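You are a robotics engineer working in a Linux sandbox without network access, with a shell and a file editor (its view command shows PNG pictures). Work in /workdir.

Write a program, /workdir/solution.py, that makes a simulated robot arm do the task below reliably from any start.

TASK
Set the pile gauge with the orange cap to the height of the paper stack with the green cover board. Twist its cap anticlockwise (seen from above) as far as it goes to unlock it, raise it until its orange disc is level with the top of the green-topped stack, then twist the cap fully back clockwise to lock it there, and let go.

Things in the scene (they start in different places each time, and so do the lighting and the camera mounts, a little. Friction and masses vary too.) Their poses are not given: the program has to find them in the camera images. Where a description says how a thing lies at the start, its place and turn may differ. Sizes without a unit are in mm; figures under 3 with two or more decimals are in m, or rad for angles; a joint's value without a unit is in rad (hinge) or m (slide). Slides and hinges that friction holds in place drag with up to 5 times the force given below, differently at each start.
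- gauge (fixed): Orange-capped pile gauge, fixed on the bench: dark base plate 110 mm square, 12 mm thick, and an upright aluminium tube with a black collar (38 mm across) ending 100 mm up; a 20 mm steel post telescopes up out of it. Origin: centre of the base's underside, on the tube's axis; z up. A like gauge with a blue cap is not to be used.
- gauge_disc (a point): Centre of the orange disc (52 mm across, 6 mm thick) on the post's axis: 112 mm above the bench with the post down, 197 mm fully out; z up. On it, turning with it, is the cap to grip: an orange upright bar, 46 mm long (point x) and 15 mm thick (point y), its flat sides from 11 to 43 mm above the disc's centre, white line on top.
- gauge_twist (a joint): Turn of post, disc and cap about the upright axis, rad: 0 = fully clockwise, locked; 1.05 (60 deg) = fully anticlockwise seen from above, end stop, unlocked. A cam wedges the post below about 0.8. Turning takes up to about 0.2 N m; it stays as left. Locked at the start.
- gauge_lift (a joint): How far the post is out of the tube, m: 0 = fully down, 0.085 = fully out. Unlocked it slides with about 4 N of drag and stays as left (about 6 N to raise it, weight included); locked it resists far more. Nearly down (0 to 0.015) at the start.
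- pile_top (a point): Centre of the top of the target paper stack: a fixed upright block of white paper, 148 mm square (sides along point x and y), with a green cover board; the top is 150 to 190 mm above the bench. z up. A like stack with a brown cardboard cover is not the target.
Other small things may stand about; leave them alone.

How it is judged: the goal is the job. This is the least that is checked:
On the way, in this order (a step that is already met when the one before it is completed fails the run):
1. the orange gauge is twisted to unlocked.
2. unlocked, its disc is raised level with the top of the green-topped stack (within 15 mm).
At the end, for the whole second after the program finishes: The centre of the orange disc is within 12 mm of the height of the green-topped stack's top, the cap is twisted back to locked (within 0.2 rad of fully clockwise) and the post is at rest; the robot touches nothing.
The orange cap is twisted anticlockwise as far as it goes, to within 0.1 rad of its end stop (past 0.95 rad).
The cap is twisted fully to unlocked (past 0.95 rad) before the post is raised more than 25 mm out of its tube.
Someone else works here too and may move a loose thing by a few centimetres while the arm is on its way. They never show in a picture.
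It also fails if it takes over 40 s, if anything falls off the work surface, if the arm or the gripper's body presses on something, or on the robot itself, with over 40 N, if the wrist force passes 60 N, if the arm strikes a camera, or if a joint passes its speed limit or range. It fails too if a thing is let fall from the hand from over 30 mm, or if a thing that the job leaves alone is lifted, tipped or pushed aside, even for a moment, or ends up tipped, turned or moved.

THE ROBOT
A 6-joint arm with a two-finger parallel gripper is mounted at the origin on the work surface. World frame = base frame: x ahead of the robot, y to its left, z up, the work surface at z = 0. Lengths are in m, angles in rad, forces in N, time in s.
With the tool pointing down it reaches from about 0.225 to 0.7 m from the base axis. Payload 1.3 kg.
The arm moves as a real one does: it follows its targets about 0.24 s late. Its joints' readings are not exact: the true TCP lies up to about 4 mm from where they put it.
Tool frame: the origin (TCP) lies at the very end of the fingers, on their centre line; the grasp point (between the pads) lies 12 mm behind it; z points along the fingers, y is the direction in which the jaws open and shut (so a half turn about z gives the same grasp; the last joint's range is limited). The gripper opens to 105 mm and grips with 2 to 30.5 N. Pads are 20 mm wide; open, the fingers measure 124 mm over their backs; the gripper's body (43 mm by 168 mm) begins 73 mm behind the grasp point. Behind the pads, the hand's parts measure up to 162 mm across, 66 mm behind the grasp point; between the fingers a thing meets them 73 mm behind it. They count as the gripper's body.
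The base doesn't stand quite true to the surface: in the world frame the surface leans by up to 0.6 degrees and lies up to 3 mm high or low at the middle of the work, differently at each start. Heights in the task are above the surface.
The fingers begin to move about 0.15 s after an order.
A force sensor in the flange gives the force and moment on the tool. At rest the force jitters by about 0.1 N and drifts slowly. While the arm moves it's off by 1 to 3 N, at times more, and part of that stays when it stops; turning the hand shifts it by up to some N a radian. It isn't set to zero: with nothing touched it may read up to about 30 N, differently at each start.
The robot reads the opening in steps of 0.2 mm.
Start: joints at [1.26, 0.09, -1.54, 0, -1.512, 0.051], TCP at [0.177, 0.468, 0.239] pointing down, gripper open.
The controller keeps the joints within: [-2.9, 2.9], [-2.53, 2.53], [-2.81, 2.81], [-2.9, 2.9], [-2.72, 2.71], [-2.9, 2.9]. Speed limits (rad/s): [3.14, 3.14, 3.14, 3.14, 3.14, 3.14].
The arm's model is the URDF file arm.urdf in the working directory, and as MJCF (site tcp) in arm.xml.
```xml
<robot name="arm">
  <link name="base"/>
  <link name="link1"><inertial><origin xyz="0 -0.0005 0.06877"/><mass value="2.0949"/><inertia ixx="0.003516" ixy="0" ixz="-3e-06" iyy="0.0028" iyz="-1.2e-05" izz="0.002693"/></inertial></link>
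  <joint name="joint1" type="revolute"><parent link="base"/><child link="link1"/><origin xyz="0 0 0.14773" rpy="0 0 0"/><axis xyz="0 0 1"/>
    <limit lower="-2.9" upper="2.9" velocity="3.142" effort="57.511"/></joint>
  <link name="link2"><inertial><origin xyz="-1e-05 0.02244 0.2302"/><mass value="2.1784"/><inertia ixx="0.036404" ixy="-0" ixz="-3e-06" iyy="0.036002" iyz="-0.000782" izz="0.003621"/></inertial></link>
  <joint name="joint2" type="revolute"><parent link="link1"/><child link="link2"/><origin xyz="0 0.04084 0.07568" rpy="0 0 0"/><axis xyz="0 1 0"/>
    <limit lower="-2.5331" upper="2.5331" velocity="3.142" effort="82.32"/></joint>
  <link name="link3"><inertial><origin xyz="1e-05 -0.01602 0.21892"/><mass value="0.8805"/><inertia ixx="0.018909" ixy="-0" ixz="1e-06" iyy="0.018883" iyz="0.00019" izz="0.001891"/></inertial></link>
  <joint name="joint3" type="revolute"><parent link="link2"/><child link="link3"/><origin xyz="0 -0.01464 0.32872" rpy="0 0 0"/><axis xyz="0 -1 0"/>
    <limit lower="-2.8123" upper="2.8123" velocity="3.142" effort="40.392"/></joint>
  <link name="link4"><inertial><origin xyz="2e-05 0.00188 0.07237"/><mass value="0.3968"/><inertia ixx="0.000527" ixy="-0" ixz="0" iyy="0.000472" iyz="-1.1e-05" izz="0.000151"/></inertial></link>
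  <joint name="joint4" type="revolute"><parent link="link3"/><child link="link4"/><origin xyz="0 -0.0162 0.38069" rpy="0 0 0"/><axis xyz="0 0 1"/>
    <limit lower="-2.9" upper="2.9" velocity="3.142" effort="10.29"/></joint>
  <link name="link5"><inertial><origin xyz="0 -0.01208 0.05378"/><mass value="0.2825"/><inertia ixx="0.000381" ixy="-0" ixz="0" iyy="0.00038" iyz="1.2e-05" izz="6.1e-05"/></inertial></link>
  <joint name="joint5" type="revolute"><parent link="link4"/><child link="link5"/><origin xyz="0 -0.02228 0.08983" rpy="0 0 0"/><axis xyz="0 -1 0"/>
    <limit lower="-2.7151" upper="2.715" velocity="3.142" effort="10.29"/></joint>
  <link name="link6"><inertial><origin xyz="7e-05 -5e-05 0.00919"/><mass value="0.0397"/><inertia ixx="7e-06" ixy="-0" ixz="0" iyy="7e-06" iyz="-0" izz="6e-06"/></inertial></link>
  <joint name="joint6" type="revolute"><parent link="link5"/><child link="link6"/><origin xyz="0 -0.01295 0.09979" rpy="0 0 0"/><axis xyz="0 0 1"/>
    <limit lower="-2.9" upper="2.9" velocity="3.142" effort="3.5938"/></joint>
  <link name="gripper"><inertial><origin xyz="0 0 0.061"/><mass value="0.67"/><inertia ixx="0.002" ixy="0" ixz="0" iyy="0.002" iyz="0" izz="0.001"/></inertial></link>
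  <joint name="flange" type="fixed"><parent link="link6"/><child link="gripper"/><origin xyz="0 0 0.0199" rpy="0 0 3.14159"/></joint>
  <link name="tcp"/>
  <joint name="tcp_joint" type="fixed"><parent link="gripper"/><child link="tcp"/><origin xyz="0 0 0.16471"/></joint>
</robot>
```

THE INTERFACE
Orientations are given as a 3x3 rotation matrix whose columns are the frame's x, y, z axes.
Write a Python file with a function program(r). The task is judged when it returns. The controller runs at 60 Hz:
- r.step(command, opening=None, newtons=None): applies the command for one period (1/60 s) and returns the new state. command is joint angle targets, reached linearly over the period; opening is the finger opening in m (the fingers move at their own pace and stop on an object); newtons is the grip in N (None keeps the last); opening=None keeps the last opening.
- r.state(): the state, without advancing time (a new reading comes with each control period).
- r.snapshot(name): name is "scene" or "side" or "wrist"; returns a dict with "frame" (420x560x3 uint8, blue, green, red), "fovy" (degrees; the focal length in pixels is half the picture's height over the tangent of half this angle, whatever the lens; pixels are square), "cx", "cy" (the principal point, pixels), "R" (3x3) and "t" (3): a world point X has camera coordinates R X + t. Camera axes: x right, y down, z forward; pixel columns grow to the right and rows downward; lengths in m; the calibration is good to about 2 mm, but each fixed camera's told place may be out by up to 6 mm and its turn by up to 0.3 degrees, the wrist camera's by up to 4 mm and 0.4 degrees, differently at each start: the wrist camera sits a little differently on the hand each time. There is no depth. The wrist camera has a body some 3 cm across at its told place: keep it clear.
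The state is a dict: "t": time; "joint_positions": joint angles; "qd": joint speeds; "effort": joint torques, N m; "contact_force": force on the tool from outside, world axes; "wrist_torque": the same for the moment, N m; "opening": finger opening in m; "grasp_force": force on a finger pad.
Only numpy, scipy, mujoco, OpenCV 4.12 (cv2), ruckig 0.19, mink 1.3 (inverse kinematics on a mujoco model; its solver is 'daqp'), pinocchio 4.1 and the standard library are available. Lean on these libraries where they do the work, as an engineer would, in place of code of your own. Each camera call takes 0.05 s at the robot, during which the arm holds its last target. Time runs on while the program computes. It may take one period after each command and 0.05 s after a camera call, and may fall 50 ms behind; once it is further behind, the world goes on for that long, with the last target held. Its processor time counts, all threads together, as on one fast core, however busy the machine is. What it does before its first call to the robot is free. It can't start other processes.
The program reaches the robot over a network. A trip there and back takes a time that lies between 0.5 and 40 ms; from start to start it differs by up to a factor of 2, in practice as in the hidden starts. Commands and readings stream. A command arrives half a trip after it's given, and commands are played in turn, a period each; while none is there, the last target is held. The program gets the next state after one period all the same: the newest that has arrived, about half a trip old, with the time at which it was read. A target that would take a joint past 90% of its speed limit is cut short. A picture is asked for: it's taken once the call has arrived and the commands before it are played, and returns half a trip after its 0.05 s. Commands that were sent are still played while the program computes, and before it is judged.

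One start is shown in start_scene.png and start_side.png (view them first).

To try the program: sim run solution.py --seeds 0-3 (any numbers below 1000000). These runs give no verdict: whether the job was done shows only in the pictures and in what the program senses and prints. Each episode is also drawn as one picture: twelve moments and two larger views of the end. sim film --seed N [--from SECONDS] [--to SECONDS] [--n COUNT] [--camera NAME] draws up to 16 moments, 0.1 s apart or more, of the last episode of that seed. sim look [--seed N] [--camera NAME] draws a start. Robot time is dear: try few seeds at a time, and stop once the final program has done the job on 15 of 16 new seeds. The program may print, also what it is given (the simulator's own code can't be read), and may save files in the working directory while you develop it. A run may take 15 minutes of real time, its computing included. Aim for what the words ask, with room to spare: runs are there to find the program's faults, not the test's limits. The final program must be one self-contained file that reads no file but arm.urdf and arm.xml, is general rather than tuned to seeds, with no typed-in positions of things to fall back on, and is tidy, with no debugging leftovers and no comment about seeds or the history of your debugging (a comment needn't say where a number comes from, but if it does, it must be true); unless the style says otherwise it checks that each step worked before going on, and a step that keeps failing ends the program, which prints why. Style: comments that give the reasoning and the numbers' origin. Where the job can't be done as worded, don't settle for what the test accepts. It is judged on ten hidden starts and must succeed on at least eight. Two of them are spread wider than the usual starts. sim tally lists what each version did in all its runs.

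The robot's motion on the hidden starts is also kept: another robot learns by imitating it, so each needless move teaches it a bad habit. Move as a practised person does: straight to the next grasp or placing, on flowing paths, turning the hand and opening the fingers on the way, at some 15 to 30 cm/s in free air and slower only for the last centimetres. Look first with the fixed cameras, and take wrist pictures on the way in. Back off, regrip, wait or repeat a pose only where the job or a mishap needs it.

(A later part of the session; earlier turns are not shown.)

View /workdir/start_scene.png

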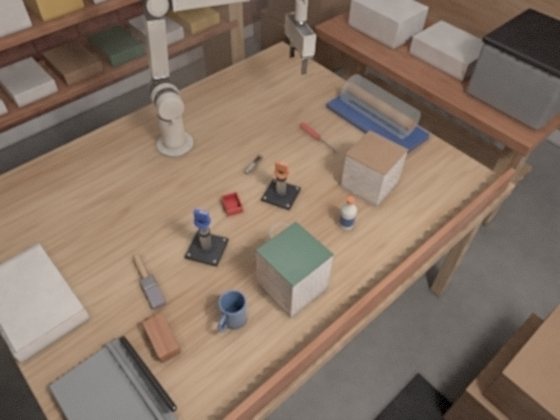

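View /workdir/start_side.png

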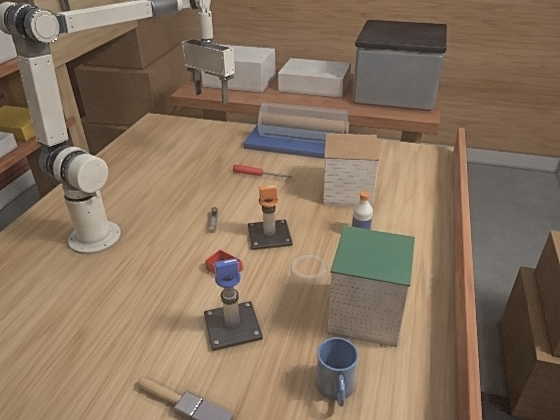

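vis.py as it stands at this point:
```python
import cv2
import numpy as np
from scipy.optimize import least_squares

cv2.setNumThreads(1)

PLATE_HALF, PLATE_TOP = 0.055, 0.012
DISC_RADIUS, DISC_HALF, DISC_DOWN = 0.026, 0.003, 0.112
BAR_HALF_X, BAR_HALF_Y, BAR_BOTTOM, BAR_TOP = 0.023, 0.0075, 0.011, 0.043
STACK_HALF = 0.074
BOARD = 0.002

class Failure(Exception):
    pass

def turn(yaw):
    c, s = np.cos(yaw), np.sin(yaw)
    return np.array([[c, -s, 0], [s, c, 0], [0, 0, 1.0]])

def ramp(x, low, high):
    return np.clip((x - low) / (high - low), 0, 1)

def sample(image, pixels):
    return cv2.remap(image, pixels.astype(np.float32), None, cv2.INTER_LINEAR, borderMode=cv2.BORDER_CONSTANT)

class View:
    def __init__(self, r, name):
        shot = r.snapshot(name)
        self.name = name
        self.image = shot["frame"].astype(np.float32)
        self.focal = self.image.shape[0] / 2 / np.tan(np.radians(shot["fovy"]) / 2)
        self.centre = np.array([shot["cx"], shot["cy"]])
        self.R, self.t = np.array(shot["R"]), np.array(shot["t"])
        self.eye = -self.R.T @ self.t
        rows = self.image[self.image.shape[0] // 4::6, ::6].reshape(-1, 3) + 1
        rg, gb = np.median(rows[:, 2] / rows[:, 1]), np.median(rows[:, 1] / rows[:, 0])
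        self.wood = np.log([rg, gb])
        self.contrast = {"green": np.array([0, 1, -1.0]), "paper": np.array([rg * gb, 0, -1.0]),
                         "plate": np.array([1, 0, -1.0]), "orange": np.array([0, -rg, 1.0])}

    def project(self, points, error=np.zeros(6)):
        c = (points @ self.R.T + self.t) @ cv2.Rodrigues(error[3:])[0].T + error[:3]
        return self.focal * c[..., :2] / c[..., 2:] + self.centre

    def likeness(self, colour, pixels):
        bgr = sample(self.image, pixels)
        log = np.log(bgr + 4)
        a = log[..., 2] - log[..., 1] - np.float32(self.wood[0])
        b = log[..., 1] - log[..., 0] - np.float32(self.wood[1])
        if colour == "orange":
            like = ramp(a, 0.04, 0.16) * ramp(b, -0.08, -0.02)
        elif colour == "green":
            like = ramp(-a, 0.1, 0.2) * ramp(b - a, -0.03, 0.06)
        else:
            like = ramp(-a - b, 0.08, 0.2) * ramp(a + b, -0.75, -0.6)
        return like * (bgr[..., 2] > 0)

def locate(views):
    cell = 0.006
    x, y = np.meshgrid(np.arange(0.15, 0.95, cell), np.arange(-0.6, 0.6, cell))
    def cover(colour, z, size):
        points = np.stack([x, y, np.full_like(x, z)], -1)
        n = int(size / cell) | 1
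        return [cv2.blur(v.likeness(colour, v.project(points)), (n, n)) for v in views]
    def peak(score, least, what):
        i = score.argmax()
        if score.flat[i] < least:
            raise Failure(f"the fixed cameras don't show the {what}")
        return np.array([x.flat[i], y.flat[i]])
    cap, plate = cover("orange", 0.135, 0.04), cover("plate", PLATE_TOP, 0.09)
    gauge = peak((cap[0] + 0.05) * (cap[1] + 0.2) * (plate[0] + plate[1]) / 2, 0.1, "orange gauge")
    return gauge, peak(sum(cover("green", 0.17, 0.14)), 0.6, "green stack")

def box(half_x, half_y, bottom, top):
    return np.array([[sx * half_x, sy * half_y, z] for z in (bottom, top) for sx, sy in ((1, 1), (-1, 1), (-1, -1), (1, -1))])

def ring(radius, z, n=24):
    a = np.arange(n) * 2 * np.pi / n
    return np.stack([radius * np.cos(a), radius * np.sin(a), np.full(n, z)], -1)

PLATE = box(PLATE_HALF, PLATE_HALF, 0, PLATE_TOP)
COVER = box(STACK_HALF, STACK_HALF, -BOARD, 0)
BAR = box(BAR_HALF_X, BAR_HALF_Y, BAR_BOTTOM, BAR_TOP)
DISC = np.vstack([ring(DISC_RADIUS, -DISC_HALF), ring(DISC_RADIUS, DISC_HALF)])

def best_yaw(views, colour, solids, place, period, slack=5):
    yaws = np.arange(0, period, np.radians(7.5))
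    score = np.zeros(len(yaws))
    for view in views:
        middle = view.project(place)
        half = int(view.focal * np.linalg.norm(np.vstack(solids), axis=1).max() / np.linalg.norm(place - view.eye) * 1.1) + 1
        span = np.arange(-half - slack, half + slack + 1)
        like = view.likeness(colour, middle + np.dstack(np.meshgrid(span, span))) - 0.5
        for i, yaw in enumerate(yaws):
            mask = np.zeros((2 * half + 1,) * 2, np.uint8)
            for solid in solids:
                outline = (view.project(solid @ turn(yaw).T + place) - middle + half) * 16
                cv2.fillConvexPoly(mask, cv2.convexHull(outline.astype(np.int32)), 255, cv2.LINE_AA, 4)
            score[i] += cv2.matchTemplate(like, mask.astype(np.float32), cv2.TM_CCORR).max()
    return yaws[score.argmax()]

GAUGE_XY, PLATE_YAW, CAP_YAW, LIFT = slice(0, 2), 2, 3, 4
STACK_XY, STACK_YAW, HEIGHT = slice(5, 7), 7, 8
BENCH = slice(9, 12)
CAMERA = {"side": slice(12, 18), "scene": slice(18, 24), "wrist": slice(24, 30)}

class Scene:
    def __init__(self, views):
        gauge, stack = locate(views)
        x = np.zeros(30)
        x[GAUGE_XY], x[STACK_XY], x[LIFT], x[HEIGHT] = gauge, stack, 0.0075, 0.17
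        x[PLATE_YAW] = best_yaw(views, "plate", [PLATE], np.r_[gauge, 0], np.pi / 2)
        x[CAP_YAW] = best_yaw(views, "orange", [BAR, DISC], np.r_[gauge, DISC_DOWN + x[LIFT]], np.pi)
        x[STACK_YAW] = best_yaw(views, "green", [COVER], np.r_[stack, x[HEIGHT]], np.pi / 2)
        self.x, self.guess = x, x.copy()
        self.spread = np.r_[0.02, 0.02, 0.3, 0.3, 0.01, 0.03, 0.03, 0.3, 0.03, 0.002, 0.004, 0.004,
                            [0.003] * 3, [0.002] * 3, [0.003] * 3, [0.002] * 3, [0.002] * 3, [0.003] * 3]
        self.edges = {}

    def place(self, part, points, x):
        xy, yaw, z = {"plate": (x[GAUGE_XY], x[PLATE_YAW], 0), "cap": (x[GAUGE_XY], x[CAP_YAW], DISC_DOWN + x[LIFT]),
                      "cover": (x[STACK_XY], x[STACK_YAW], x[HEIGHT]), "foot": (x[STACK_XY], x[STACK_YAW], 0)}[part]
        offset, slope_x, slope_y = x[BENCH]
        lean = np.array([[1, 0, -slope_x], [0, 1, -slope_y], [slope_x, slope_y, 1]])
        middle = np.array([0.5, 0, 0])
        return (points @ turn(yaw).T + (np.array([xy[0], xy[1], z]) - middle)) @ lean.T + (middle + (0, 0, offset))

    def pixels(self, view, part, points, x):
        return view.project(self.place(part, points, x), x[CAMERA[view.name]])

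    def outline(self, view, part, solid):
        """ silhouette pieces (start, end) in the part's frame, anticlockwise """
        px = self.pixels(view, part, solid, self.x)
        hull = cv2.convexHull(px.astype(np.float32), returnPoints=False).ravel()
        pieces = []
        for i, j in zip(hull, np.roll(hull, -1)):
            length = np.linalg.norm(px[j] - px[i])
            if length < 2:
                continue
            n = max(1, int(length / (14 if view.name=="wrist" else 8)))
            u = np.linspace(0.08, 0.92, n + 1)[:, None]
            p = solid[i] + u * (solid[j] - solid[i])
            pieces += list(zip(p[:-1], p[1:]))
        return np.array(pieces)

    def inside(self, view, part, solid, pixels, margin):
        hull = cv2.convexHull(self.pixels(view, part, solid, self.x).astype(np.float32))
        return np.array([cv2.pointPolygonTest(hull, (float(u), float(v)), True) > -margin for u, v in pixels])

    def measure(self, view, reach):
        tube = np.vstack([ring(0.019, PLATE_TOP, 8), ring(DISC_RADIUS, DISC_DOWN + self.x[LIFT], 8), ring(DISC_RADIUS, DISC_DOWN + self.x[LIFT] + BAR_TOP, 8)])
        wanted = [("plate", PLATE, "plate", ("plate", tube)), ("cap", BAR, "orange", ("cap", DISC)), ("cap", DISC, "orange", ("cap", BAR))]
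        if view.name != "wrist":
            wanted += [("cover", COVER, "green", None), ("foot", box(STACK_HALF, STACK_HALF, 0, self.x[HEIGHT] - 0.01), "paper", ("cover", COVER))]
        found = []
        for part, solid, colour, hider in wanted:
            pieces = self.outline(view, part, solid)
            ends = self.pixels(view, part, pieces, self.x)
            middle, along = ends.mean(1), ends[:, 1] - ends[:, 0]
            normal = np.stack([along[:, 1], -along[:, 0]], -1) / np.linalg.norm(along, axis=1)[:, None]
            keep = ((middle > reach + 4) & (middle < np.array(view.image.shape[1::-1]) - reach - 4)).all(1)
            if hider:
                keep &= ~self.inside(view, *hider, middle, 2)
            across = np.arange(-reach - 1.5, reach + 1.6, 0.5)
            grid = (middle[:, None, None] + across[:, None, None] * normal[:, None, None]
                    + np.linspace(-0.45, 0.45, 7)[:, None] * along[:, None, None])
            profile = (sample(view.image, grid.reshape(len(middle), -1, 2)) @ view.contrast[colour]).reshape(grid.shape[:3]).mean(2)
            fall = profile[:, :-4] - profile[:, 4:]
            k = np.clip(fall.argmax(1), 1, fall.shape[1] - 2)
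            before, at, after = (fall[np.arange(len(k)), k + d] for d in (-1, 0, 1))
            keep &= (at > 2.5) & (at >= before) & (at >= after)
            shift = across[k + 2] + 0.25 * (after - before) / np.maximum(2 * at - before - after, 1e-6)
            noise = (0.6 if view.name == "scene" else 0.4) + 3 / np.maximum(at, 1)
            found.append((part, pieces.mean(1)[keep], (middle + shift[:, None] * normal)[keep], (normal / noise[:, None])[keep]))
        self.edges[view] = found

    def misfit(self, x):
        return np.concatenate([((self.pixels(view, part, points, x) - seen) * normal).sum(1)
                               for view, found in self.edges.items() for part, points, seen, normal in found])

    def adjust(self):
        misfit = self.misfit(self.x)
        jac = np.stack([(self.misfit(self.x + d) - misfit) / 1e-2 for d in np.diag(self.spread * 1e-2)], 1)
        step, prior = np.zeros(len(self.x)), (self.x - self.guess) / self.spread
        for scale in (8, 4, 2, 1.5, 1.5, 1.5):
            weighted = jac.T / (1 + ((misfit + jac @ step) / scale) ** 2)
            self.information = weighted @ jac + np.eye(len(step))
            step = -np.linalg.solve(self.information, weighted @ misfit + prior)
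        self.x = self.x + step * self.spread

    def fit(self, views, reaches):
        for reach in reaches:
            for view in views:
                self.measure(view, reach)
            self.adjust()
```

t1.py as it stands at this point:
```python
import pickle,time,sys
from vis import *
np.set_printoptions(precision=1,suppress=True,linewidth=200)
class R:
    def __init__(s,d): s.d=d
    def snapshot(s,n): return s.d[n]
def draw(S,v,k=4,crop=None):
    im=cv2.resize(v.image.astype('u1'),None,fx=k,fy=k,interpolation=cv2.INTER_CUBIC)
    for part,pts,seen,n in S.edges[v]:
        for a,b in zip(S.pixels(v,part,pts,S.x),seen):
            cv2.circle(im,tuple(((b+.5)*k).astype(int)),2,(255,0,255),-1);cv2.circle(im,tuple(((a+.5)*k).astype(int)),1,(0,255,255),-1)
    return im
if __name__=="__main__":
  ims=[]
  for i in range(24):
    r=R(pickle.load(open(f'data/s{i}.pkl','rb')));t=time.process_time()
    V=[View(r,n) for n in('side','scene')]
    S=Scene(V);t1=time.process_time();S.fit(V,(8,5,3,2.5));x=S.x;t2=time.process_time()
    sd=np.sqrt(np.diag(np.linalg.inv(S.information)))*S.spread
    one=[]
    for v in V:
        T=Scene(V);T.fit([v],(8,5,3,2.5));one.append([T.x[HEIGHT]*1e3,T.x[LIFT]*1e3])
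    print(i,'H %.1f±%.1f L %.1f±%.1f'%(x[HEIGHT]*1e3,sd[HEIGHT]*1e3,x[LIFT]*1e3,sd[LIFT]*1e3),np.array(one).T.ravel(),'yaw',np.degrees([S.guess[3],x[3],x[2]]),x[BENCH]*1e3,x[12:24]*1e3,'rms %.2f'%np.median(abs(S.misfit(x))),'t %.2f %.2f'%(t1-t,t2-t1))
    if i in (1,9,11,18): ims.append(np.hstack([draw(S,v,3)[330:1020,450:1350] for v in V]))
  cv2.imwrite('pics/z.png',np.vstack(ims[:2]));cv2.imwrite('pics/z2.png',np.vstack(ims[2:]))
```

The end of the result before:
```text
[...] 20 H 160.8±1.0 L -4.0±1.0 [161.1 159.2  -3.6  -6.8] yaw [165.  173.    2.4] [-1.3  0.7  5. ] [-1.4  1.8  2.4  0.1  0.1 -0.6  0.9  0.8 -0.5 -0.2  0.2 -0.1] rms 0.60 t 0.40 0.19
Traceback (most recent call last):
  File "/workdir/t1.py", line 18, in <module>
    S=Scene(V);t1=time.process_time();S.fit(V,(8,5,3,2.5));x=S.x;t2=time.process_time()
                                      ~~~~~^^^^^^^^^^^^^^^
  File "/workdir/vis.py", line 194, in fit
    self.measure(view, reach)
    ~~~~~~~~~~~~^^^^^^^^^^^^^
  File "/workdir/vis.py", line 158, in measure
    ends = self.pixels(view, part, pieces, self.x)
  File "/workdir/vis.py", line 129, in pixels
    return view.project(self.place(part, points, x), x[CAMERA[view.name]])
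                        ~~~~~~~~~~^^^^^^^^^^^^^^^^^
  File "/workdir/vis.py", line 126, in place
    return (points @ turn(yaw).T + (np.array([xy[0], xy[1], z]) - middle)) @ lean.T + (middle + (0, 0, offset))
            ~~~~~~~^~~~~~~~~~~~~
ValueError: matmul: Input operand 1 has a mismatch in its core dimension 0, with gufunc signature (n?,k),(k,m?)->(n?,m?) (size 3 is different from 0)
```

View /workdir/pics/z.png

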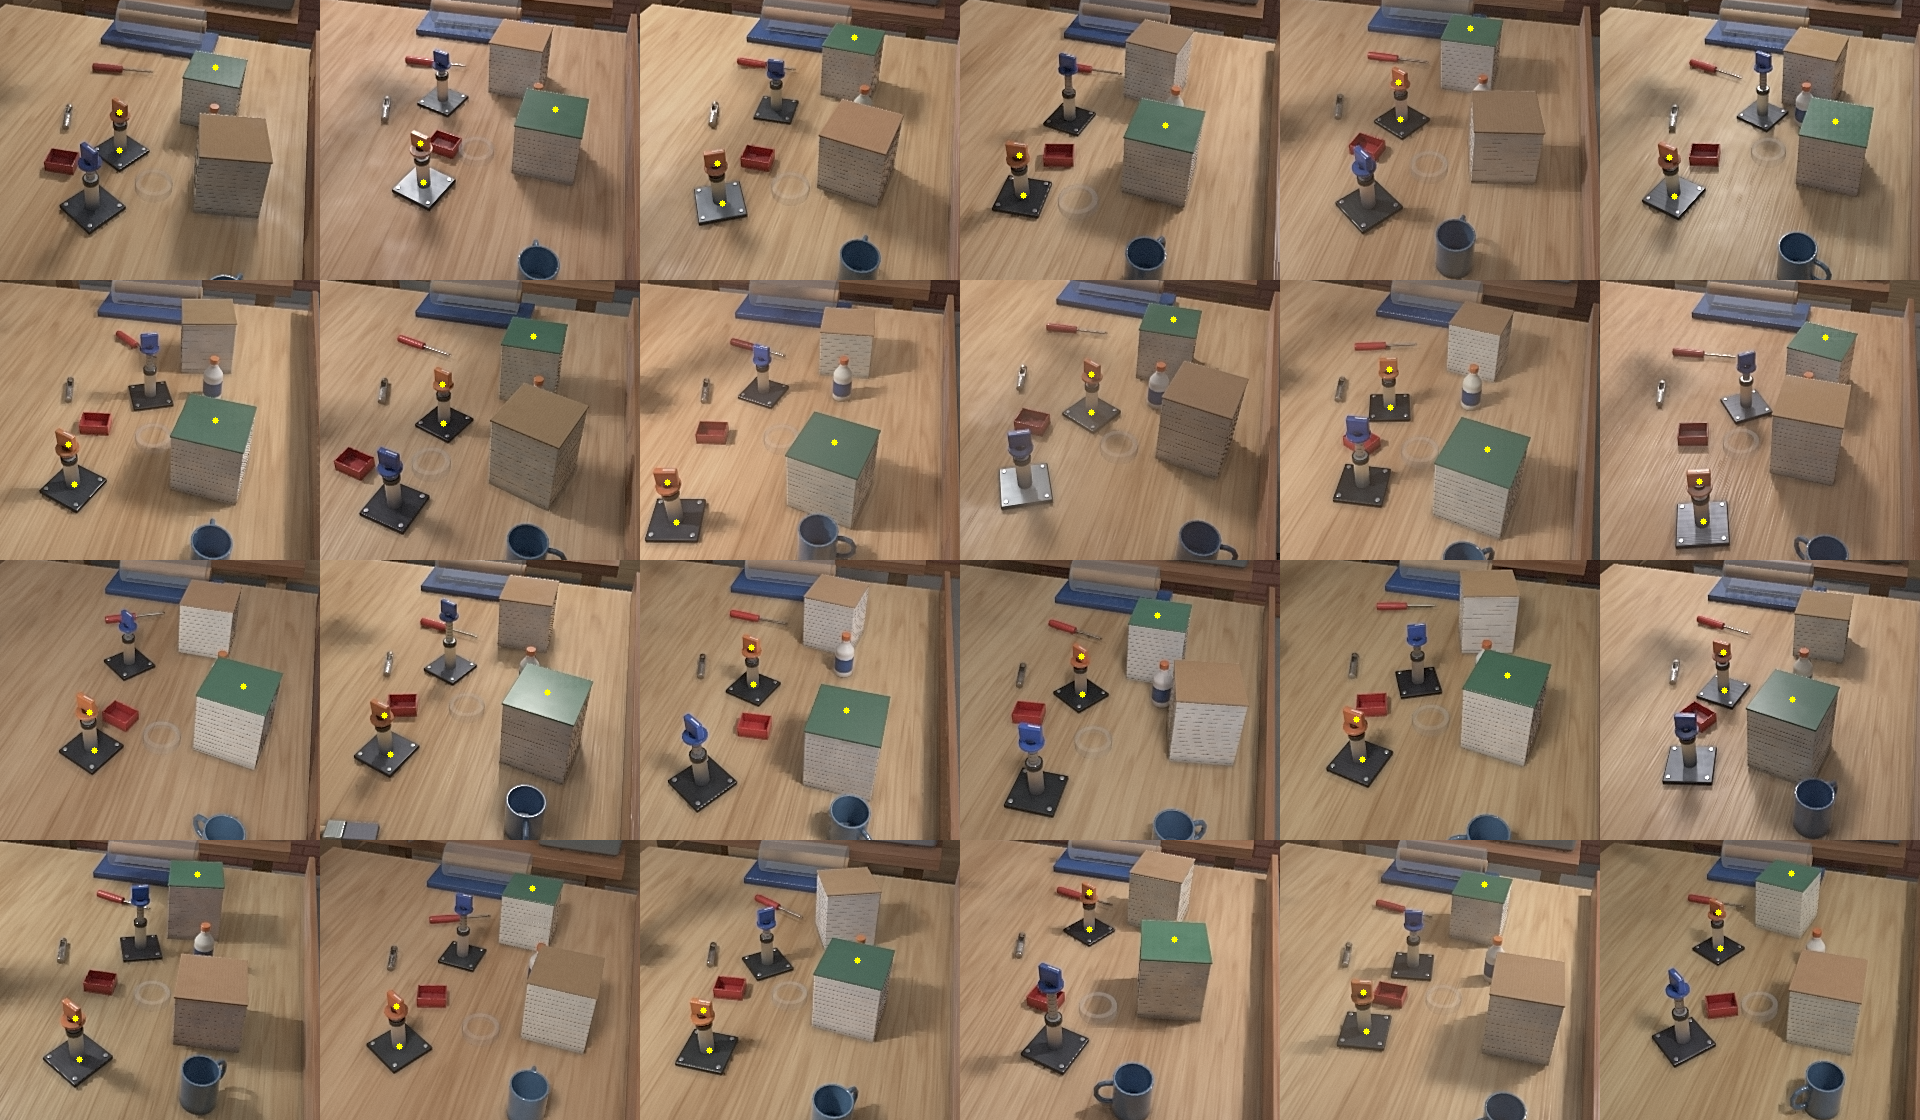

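```bash
cd /workdir; sed -i 's/if length < 2:/if length < 1:/' vis.py; sed -i 's/for i in range(24)/for i in (1,9,13,15)/; s/if i in (1,9,11,18): //; s/draw(S,v,3)\[330:1020,450:1350\]/draw(S,v,4)[520:1300,680:1700]/' t1.py; OMP_NUM_THREADS=1 python t1.py
```

View /workdir/pics/z2.png

```text
1 H 150.9±1.1 L 7.4±1.0 [150.8 150.9   6.7   3.2] yaw [157.5 157.4  70.9] [-0.5 -1.2  7.6] [ 0.2  2.2  1.6  0.1  0.7  0.7  0.  -1.5 -0.9  1.4 -0.1 -1.2] rms 0.84 t 0.42 0.22
9 H 161.0±1.5 L 9.7±1.1 [171.8 158.2  10.2   8.8] yaw [135.  148.9  64.4] [-1.3  0.8  3.9] [ 0.2  0.2  1.4  0.6  0.5 -0.8 -0.5  1.4  1.2 -0.6 -0.4  0.2] rms 0.48 t 0.44 0.21
13 H 178.7±1.2 L -4.5±1.1 [179.7 176.1  -2.6  -6.4] yaw [157.5 155.   74.1] [-0.2 -1.6  7.3] [-1.2 -0.6  1.9  1.8 -0.1 -0.9 -0.   1.1 -1.4 -0.  -0.4  0.5] rms 0.85 t 0.37 0.16
15 H 178.2±1.2 L -3.1±1.0 [180.  174.7  -2.6  -2.2] yaw [150.  146.5  58.4] [-0.8 -3.7  4.3] [ 0.2  1.2  0.8  0.3 -0.5 -0.1  0.  -0.2  0.7  0.6  0.4  0.5] rms 0.60 t 0.33 0.18
```

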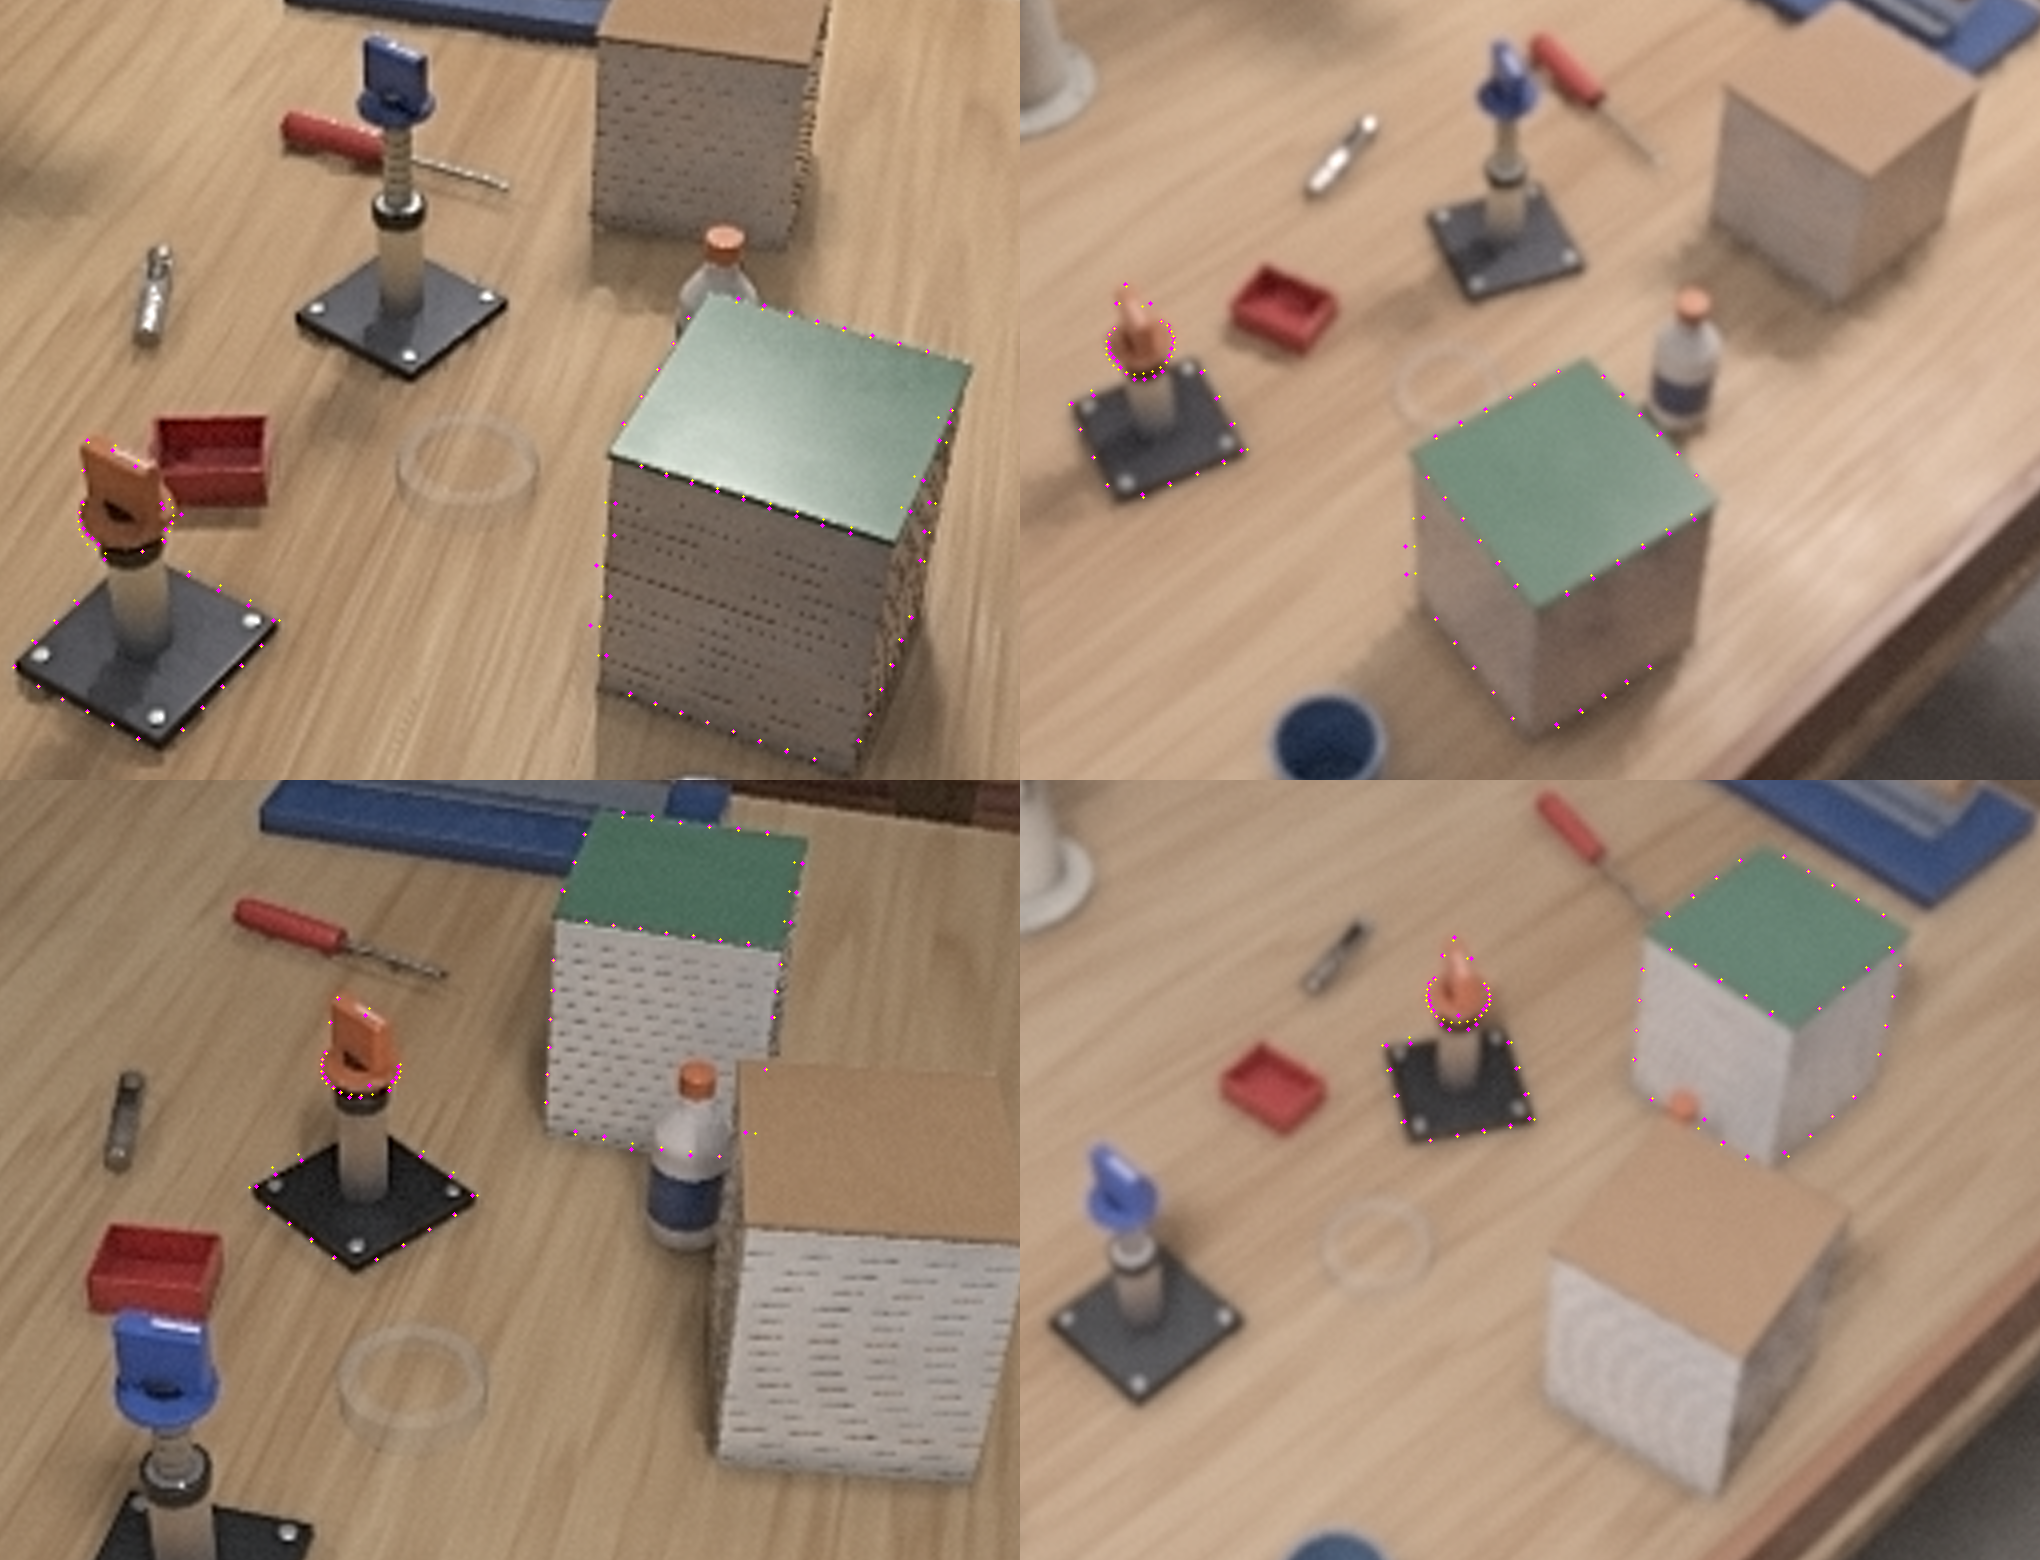

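```bash
cd /workdir; cat > t2.py <<'E'
from t1 import *
import vis
np.set_printoptions(precision=2)
names='coverhalf paperhalf platehalf k1side k1scene footside footscene'.split()
class S2(Scene):
    g=np.zeros(7)
    def pixels(s,view,part,points,x):
        g=s.g;p=np.array(points,float)
        sc={'cover':1+g[0]/74,'foot':1+g[1]/74,'plate':1+g[2]/55,'cap':1}[part]
        p[...,:2]*=sc
        if part=='foot': p[...,2]+=g[5 if view.name=='side' else 6]*1e-3
        u=(Scene.pixels(s,view,part,p,x)-view.centre)/view.focal
        return u*(1+g[3 if view.name=='side' else 4]*(u**2).sum(-1,keepdims=True))*view.focal+view.centre
SS=[]
for i in range(24):
    r=R(pickle.load(open(f'data/s{i}.pkl','rb')));V=[View(r,n) for n in('side','scene')]
    S=S2(V);S.fit(V,(8,5,3,2.5));SS.append(S)
for free in ([0,1,2],[0,1,2,3,4],[0,1,2,3,4,5,6]):
  S2.g=np.zeros(7)
  for it in range(5):
    A=np.zeros((7,7));B=np.zeros(7)
    for S in SS:
        S.fit(list(S.edges),(2.5,));m=S.misfit(S.x);w=1/(1+(m/1.5)**2)
        J=np.stack([(S.misfit(S.x+d)-m)/1e-2 for d in np.diag(S.spread*1e-2)],1)
        G=[]
        for k in range(7):
            S2.g[k]+=1e-3;G.append((S.misfit(S.x)-m)/1e-3);S2.g[k]-=1e-3
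        G=np.array(G).T;I=(J.T*w)@J+np.eye(30);C=(G.T*w)@J
        A+=(G.T*w)@G-C@np.linalg.solve(I,C.T);B+=(G.T*w)@m
    f=np.array(free);S2.g[f]-=np.linalg.solve(A[np.ix_(f,f)],B[f])
  print(dict(zip(names,S2.g.round(3))),np.sqrt(np.diag(np.linalg.inv(A[np.ix_(f,f)]))))
  X=np.array([S.x for S in SS])*1e3;print(' H',np.sort(X[:,8]).round(),'\n L',np.sort(X[:,4]).round(),'\n',X[:,9:24].mean(0),'\n',X[:,9:24].std(0))
E
OMP_NUM_THREADS=1 python t2.py
```

```text
{'coverhalf': np.float64(2.077), 'paperhalf': np.float64(-0.655), 'platehalf': np.float64(-2.153), 'k1side': np.float64(0.0), 'k1scene': np.float64(0.0), 'footside': np.float64(0.0), 'footscene': np.float64(0.0)} [0.09 0.11 0.08]
 H [146. 150. 151. 153. 153. 154. 156. 160. 161. 161. 164. 166. 167. 167. 167. 168. 169. 173. 175. 176. 177. 178. 178. 179.] 
 L [-3. -3. -2. -2. -2. -1. -1.  5.  5.  7.  7.  7.  7.  8.  8.  9. 10. 10. 10. 10. 12. 13. 13. 15.] 
 [-0.2  -0.89  0.11  0.34 -0.26 -0.69  0.04 -0.07 -0.18 -0.04  0.1   1.37  0.22  0.14  0.27] 
 [0.72 3.39 2.53 1.46 1.5  1.25 0.97 0.86 0.9  1.27 1.4  1.34 0.91 0.95 0.8 ]
{'coverhalf': np.float64(2.38), 'paperhalf': np.float64(-0.226), 'platehalf': np.float64(-1.95), 'k1side': np.float64(-0.022), 'k1scene': np.float64(-0.151), 'footside': np.float64(0.0), 'footscene': np.float64(0.0)} [0.11 0.14 0.1  0.01 0.02]
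 H [146. 150. 151. 153. 153. 154. 156. 160. 161. 162. 165. 166. 166. 168. 168. 168. 169. 174. 175. 176. 177. 178. 178. 179.] 
 L [-3. -2. -2. -2. -1. -1. -0.  5.  6.  7.  7.  7.  8.  8.  8. 10. 10. 10. 11. 11. 12. 13. 14. 15.] 
 [-0.32 -0.92 -0.3   0.21 -0.06  0.38 -0.14 -0.16 -0.08 -0.3   0.24  0.52  0.07 -0.03  0.21] 
 [0.79 3.39 2.48 1.45 1.49 1.17 0.98 0.86 0.89 1.26 1.42 1.3  0.95 0.94 0.79]
{'coverhalf': np.float64(2.226), 'paperhalf': np.float64(-0.206), 'platehalf': np.float64(-1.959), 'k1side': np.float64(-0.024), 'k1scene': np.float64(-0.1), 'footside': np.float64(1.808), 'footscene': np.float64(4.016)} [0.12 0.14 0.1  0.01 0.03 0.66 1.04]
 H [148. 152. 152. 154. 155. 155. 157. 162. 162. 163. 166. 168. 168. 169. 169. 170. 170. 175. 176. 177. 178. 179. 180. 181.] 
 L [-3. -3. -2. -2. -2. -1. -0.  5.  6.  7.  7.  7.  8.  8.  8. 10. 10. 10. 11. 11. 13. 13. 14. 15.] 
 [-0.36 -0.98 -0.39  0.09  0.14  0.54 -0.14 -0.23 -0.09 -0.2   0.18  0.34  0.02 -0.01  0.27] 
 [0.81 3.51 2.32 1.46 1.54 1.16 0.99 0.88 0.89 1.25 1.39 1.3  0.94 0.92 0.8 ]
```

```bash
cd /workdir; sed -i 's/^COVER = box(STACK_HALF, STACK_HALF/COVER = box(STACK_HALF+.002, STACK_HALF+.002/' vis.py
cat > mot.py <<'E'
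import time, mink, mujoco
from ruckig import Ruckig, InputParameter, OutputParameter, Result, Synchronization
DT = 1/60
class Hand:
    def __init__(self, r):
        self.r = r
        model = mujoco.MjModel.from_xml_path("arm.xml")
        self.config, self.measured = mink.Configuration(model), mujoco.MjData(model)
        self.model = model
        self.task = mink.FrameTask("tcp", "site", position_cost=1.0, orientation_cost=0.3)
        self.limits=[mink.ConfigurationLimit(model)]
        self.otg, self.plan, self.next = Ruckig(4, DT), InputParameter(4), OutputParameter(4)
        self.state = r.state()
        self.config.update(np.array(self.state["joint_positions"]))
        self.plan.current_position = self.plan.target_position = self.pose().tolist()
        self.plan.max_acceleration, self.plan.max_jerk = [0.6, 0.6, 0.5, 5.0], [4.0, 4.0, 4.0, 40.0]
        self.plan.per_dof_synchronization = [Synchronization.Phase]*2+[Synchronization.No, Synchronization.Phase]
        self.give = np.zeros(2); self.opening=None; self.log=[]; self.zero=None;self.soft=False
    def pose(self):
        self.measured.qpos[:] = q = self.state["joint_positions"]
        mujoco.mj_kinematics(self.model, self.measured)
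        x = self.measured.site_xmat[0]
        return np.r_[self.measured.site_xpos[0], np.arctan2(x[3], x[0])]
    def aim(self, goal, across=0.26, vertical=0.15, turning=1.5):
        self.plan.target_position, self.plan.max_velocity = list(goal), [across, across, vertical, turning]
        self.arrived=False
    def step(self):
        self.arrived = self.otg.update(self.plan, self.next) == Result.Finished
        self.next.pass_to_input(self.plan)
        if self.soft:
            f=(self.state['contact_force']-self.zero)[:2];n=np.linalg.norm(f)
            self.give+=f/max(n,1e-6)*min(max(n-2,0)*0.0004,.01)*DT
        x, y, z, yaw = self.next.new_position
        self.task.set_target(mink.SE3.from_rotation_and_translation(mink.SO3.from_matrix(turn(yaw) * (1, -1, -1)), np.array([x+self.give[0], y+self.give[1], z])))
        for _ in range(2):
            self.config.integrate_inplace(mink.solve_ik(self.config, [self.task], DT, "daqp", damping=1e-6,limits=self.limits), DT)
        self.state = s = self.r.step(self.config.q, self.opening, 30.5)
        self.log.append(np.r_[s['t'],self.next.new_position,self.pose(),s['contact_force'],s['wrist_torque'],s['opening'],s['grasp_force'],self.give])
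    def finish(self,extra=0):
        while not self.arrived: self.step()
        for _ in range(extra): self.step()
E
cat > exp1_body.py <<'E'
import pickle
class Rec:
    def __init__(s,r): s.r=r;s.shots=[]
    def snapshot(s,n):
        d=s.r.snapshot(n);s.shots.append((n,d,s.r.state()));return d
def program(r):
    rec=Rec(r);h=Hand(r)
    V=[View(rec,n) for n in('side','scene')]
    t=time.process_time();S=Scene(V);t1=time.process_time();S.fit(V,(8,5,3,2.5));print('cpu',t1-t,time.process_time()-t1)
    x=S.x;p=S.place('cap',np.zeros(3),x);b=np.arctan2(p[1],p[0])-.5;yaw=b+(x[CAP_YAW]-b+np.pi/2)%np.pi-np.pi/2
    print(p,yaw,x[HEIGHT],x[LIFT])
    h.opening=.06
    h.aim([*p[:2],.27,yaw]);h.step();print('t',h.state['t'])
    while np.linalg.norm(h.next.new_position[:2]-p[:2])>.1:h.step()
    h.aim([*p[:2],p[2]+.068,yaw])
    for k in range(6):
        for _ in range(15):h.step()
        rec.snapshot('wrist')
    h.aim([*p[:2],p[2]+.014,yaw],vertical=.06);h.finish(25);rec.snapshot('wrist')
    h.zero=np.array(h.state['contact_force']);h.soft=True;h.opening=0
    for _ in range(80):h.step()
    rec.snapshot('wrist')
    tz=h.state['wrist_torque'][2]
    h.aim([*p[:2],p[2]+.014,yaw+1.2],turning=.6)
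    while not h.arrived and abs(h.state['wrist_torque'][2]-tz)<1.3: h.step()
    for _ in range(30):h.step()
    rec.snapshot('wrist')
    z=p[2]+.014+x[HEIGHT]-.112-x[LIFT]
    h.aim([*p[:2],p[2]+.014,yaw+1.05]);h.finish(10)
    h.aim([*p[:2],z,yaw+1.05],vertical=.06);h.finish(30);rec.snapshot('wrist')
    h.aim([*p[:2],z,yaw-.12],turning=.6);h.finish(30);rec.snapshot('wrist')
    h.opening=.06
    for _ in range(40):h.step()
    h.soft=False
    h.aim([*p[:2],z+.06,yaw]);h.finish(20)
    for n in('wrist','side','scene'):rec.snapshot(n)
    pickle.dump((rec.shots,np.array(h.log)),open('data/e_%d.pkl'%time.time_ns(),'wb'))
E
cat vis.py mot.py exp1_body.py > exp1.py; sim run exp1.py --seeds 0-1
```

```text
seed 0: ran (18.65 s, 0.32 s of it while the program computed)
  peaks (forces smoothed over 0.04 s; joint_speed as a share of its limit): {'wrist_N': 22.99, 'joint_speed': 0.25}
  printed:
    cpu 0.6439768190000001 0.360002857
    [ 0.48105316 -0.09682394  0.11781794] -0.3818969033728552 0.1509708932766478 0.0071942974846234626
    t 0.4167
seed 1: ran (19.24 s, 0.37 s of it while the program computed)
  peaks (forces smoothed over 0.04 s; joint_speed as a share of its limit): {'wrist_N': 18.27, 'joint_speed': 0.26}
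  printed:
    cpu 0.5263900749999999 0.3000130780000001
    [ 0.43716036 -0.15328456  0.11524635] 0.4568442289869359 0.16928497041502497 0.0035875080571754732
    t 0.4583
seed 0 drawn, picture: /workdir/pics/film_26_0.png
seed 1 drawn, picture: /workdir/pics/film_26_1.png
2 run
```

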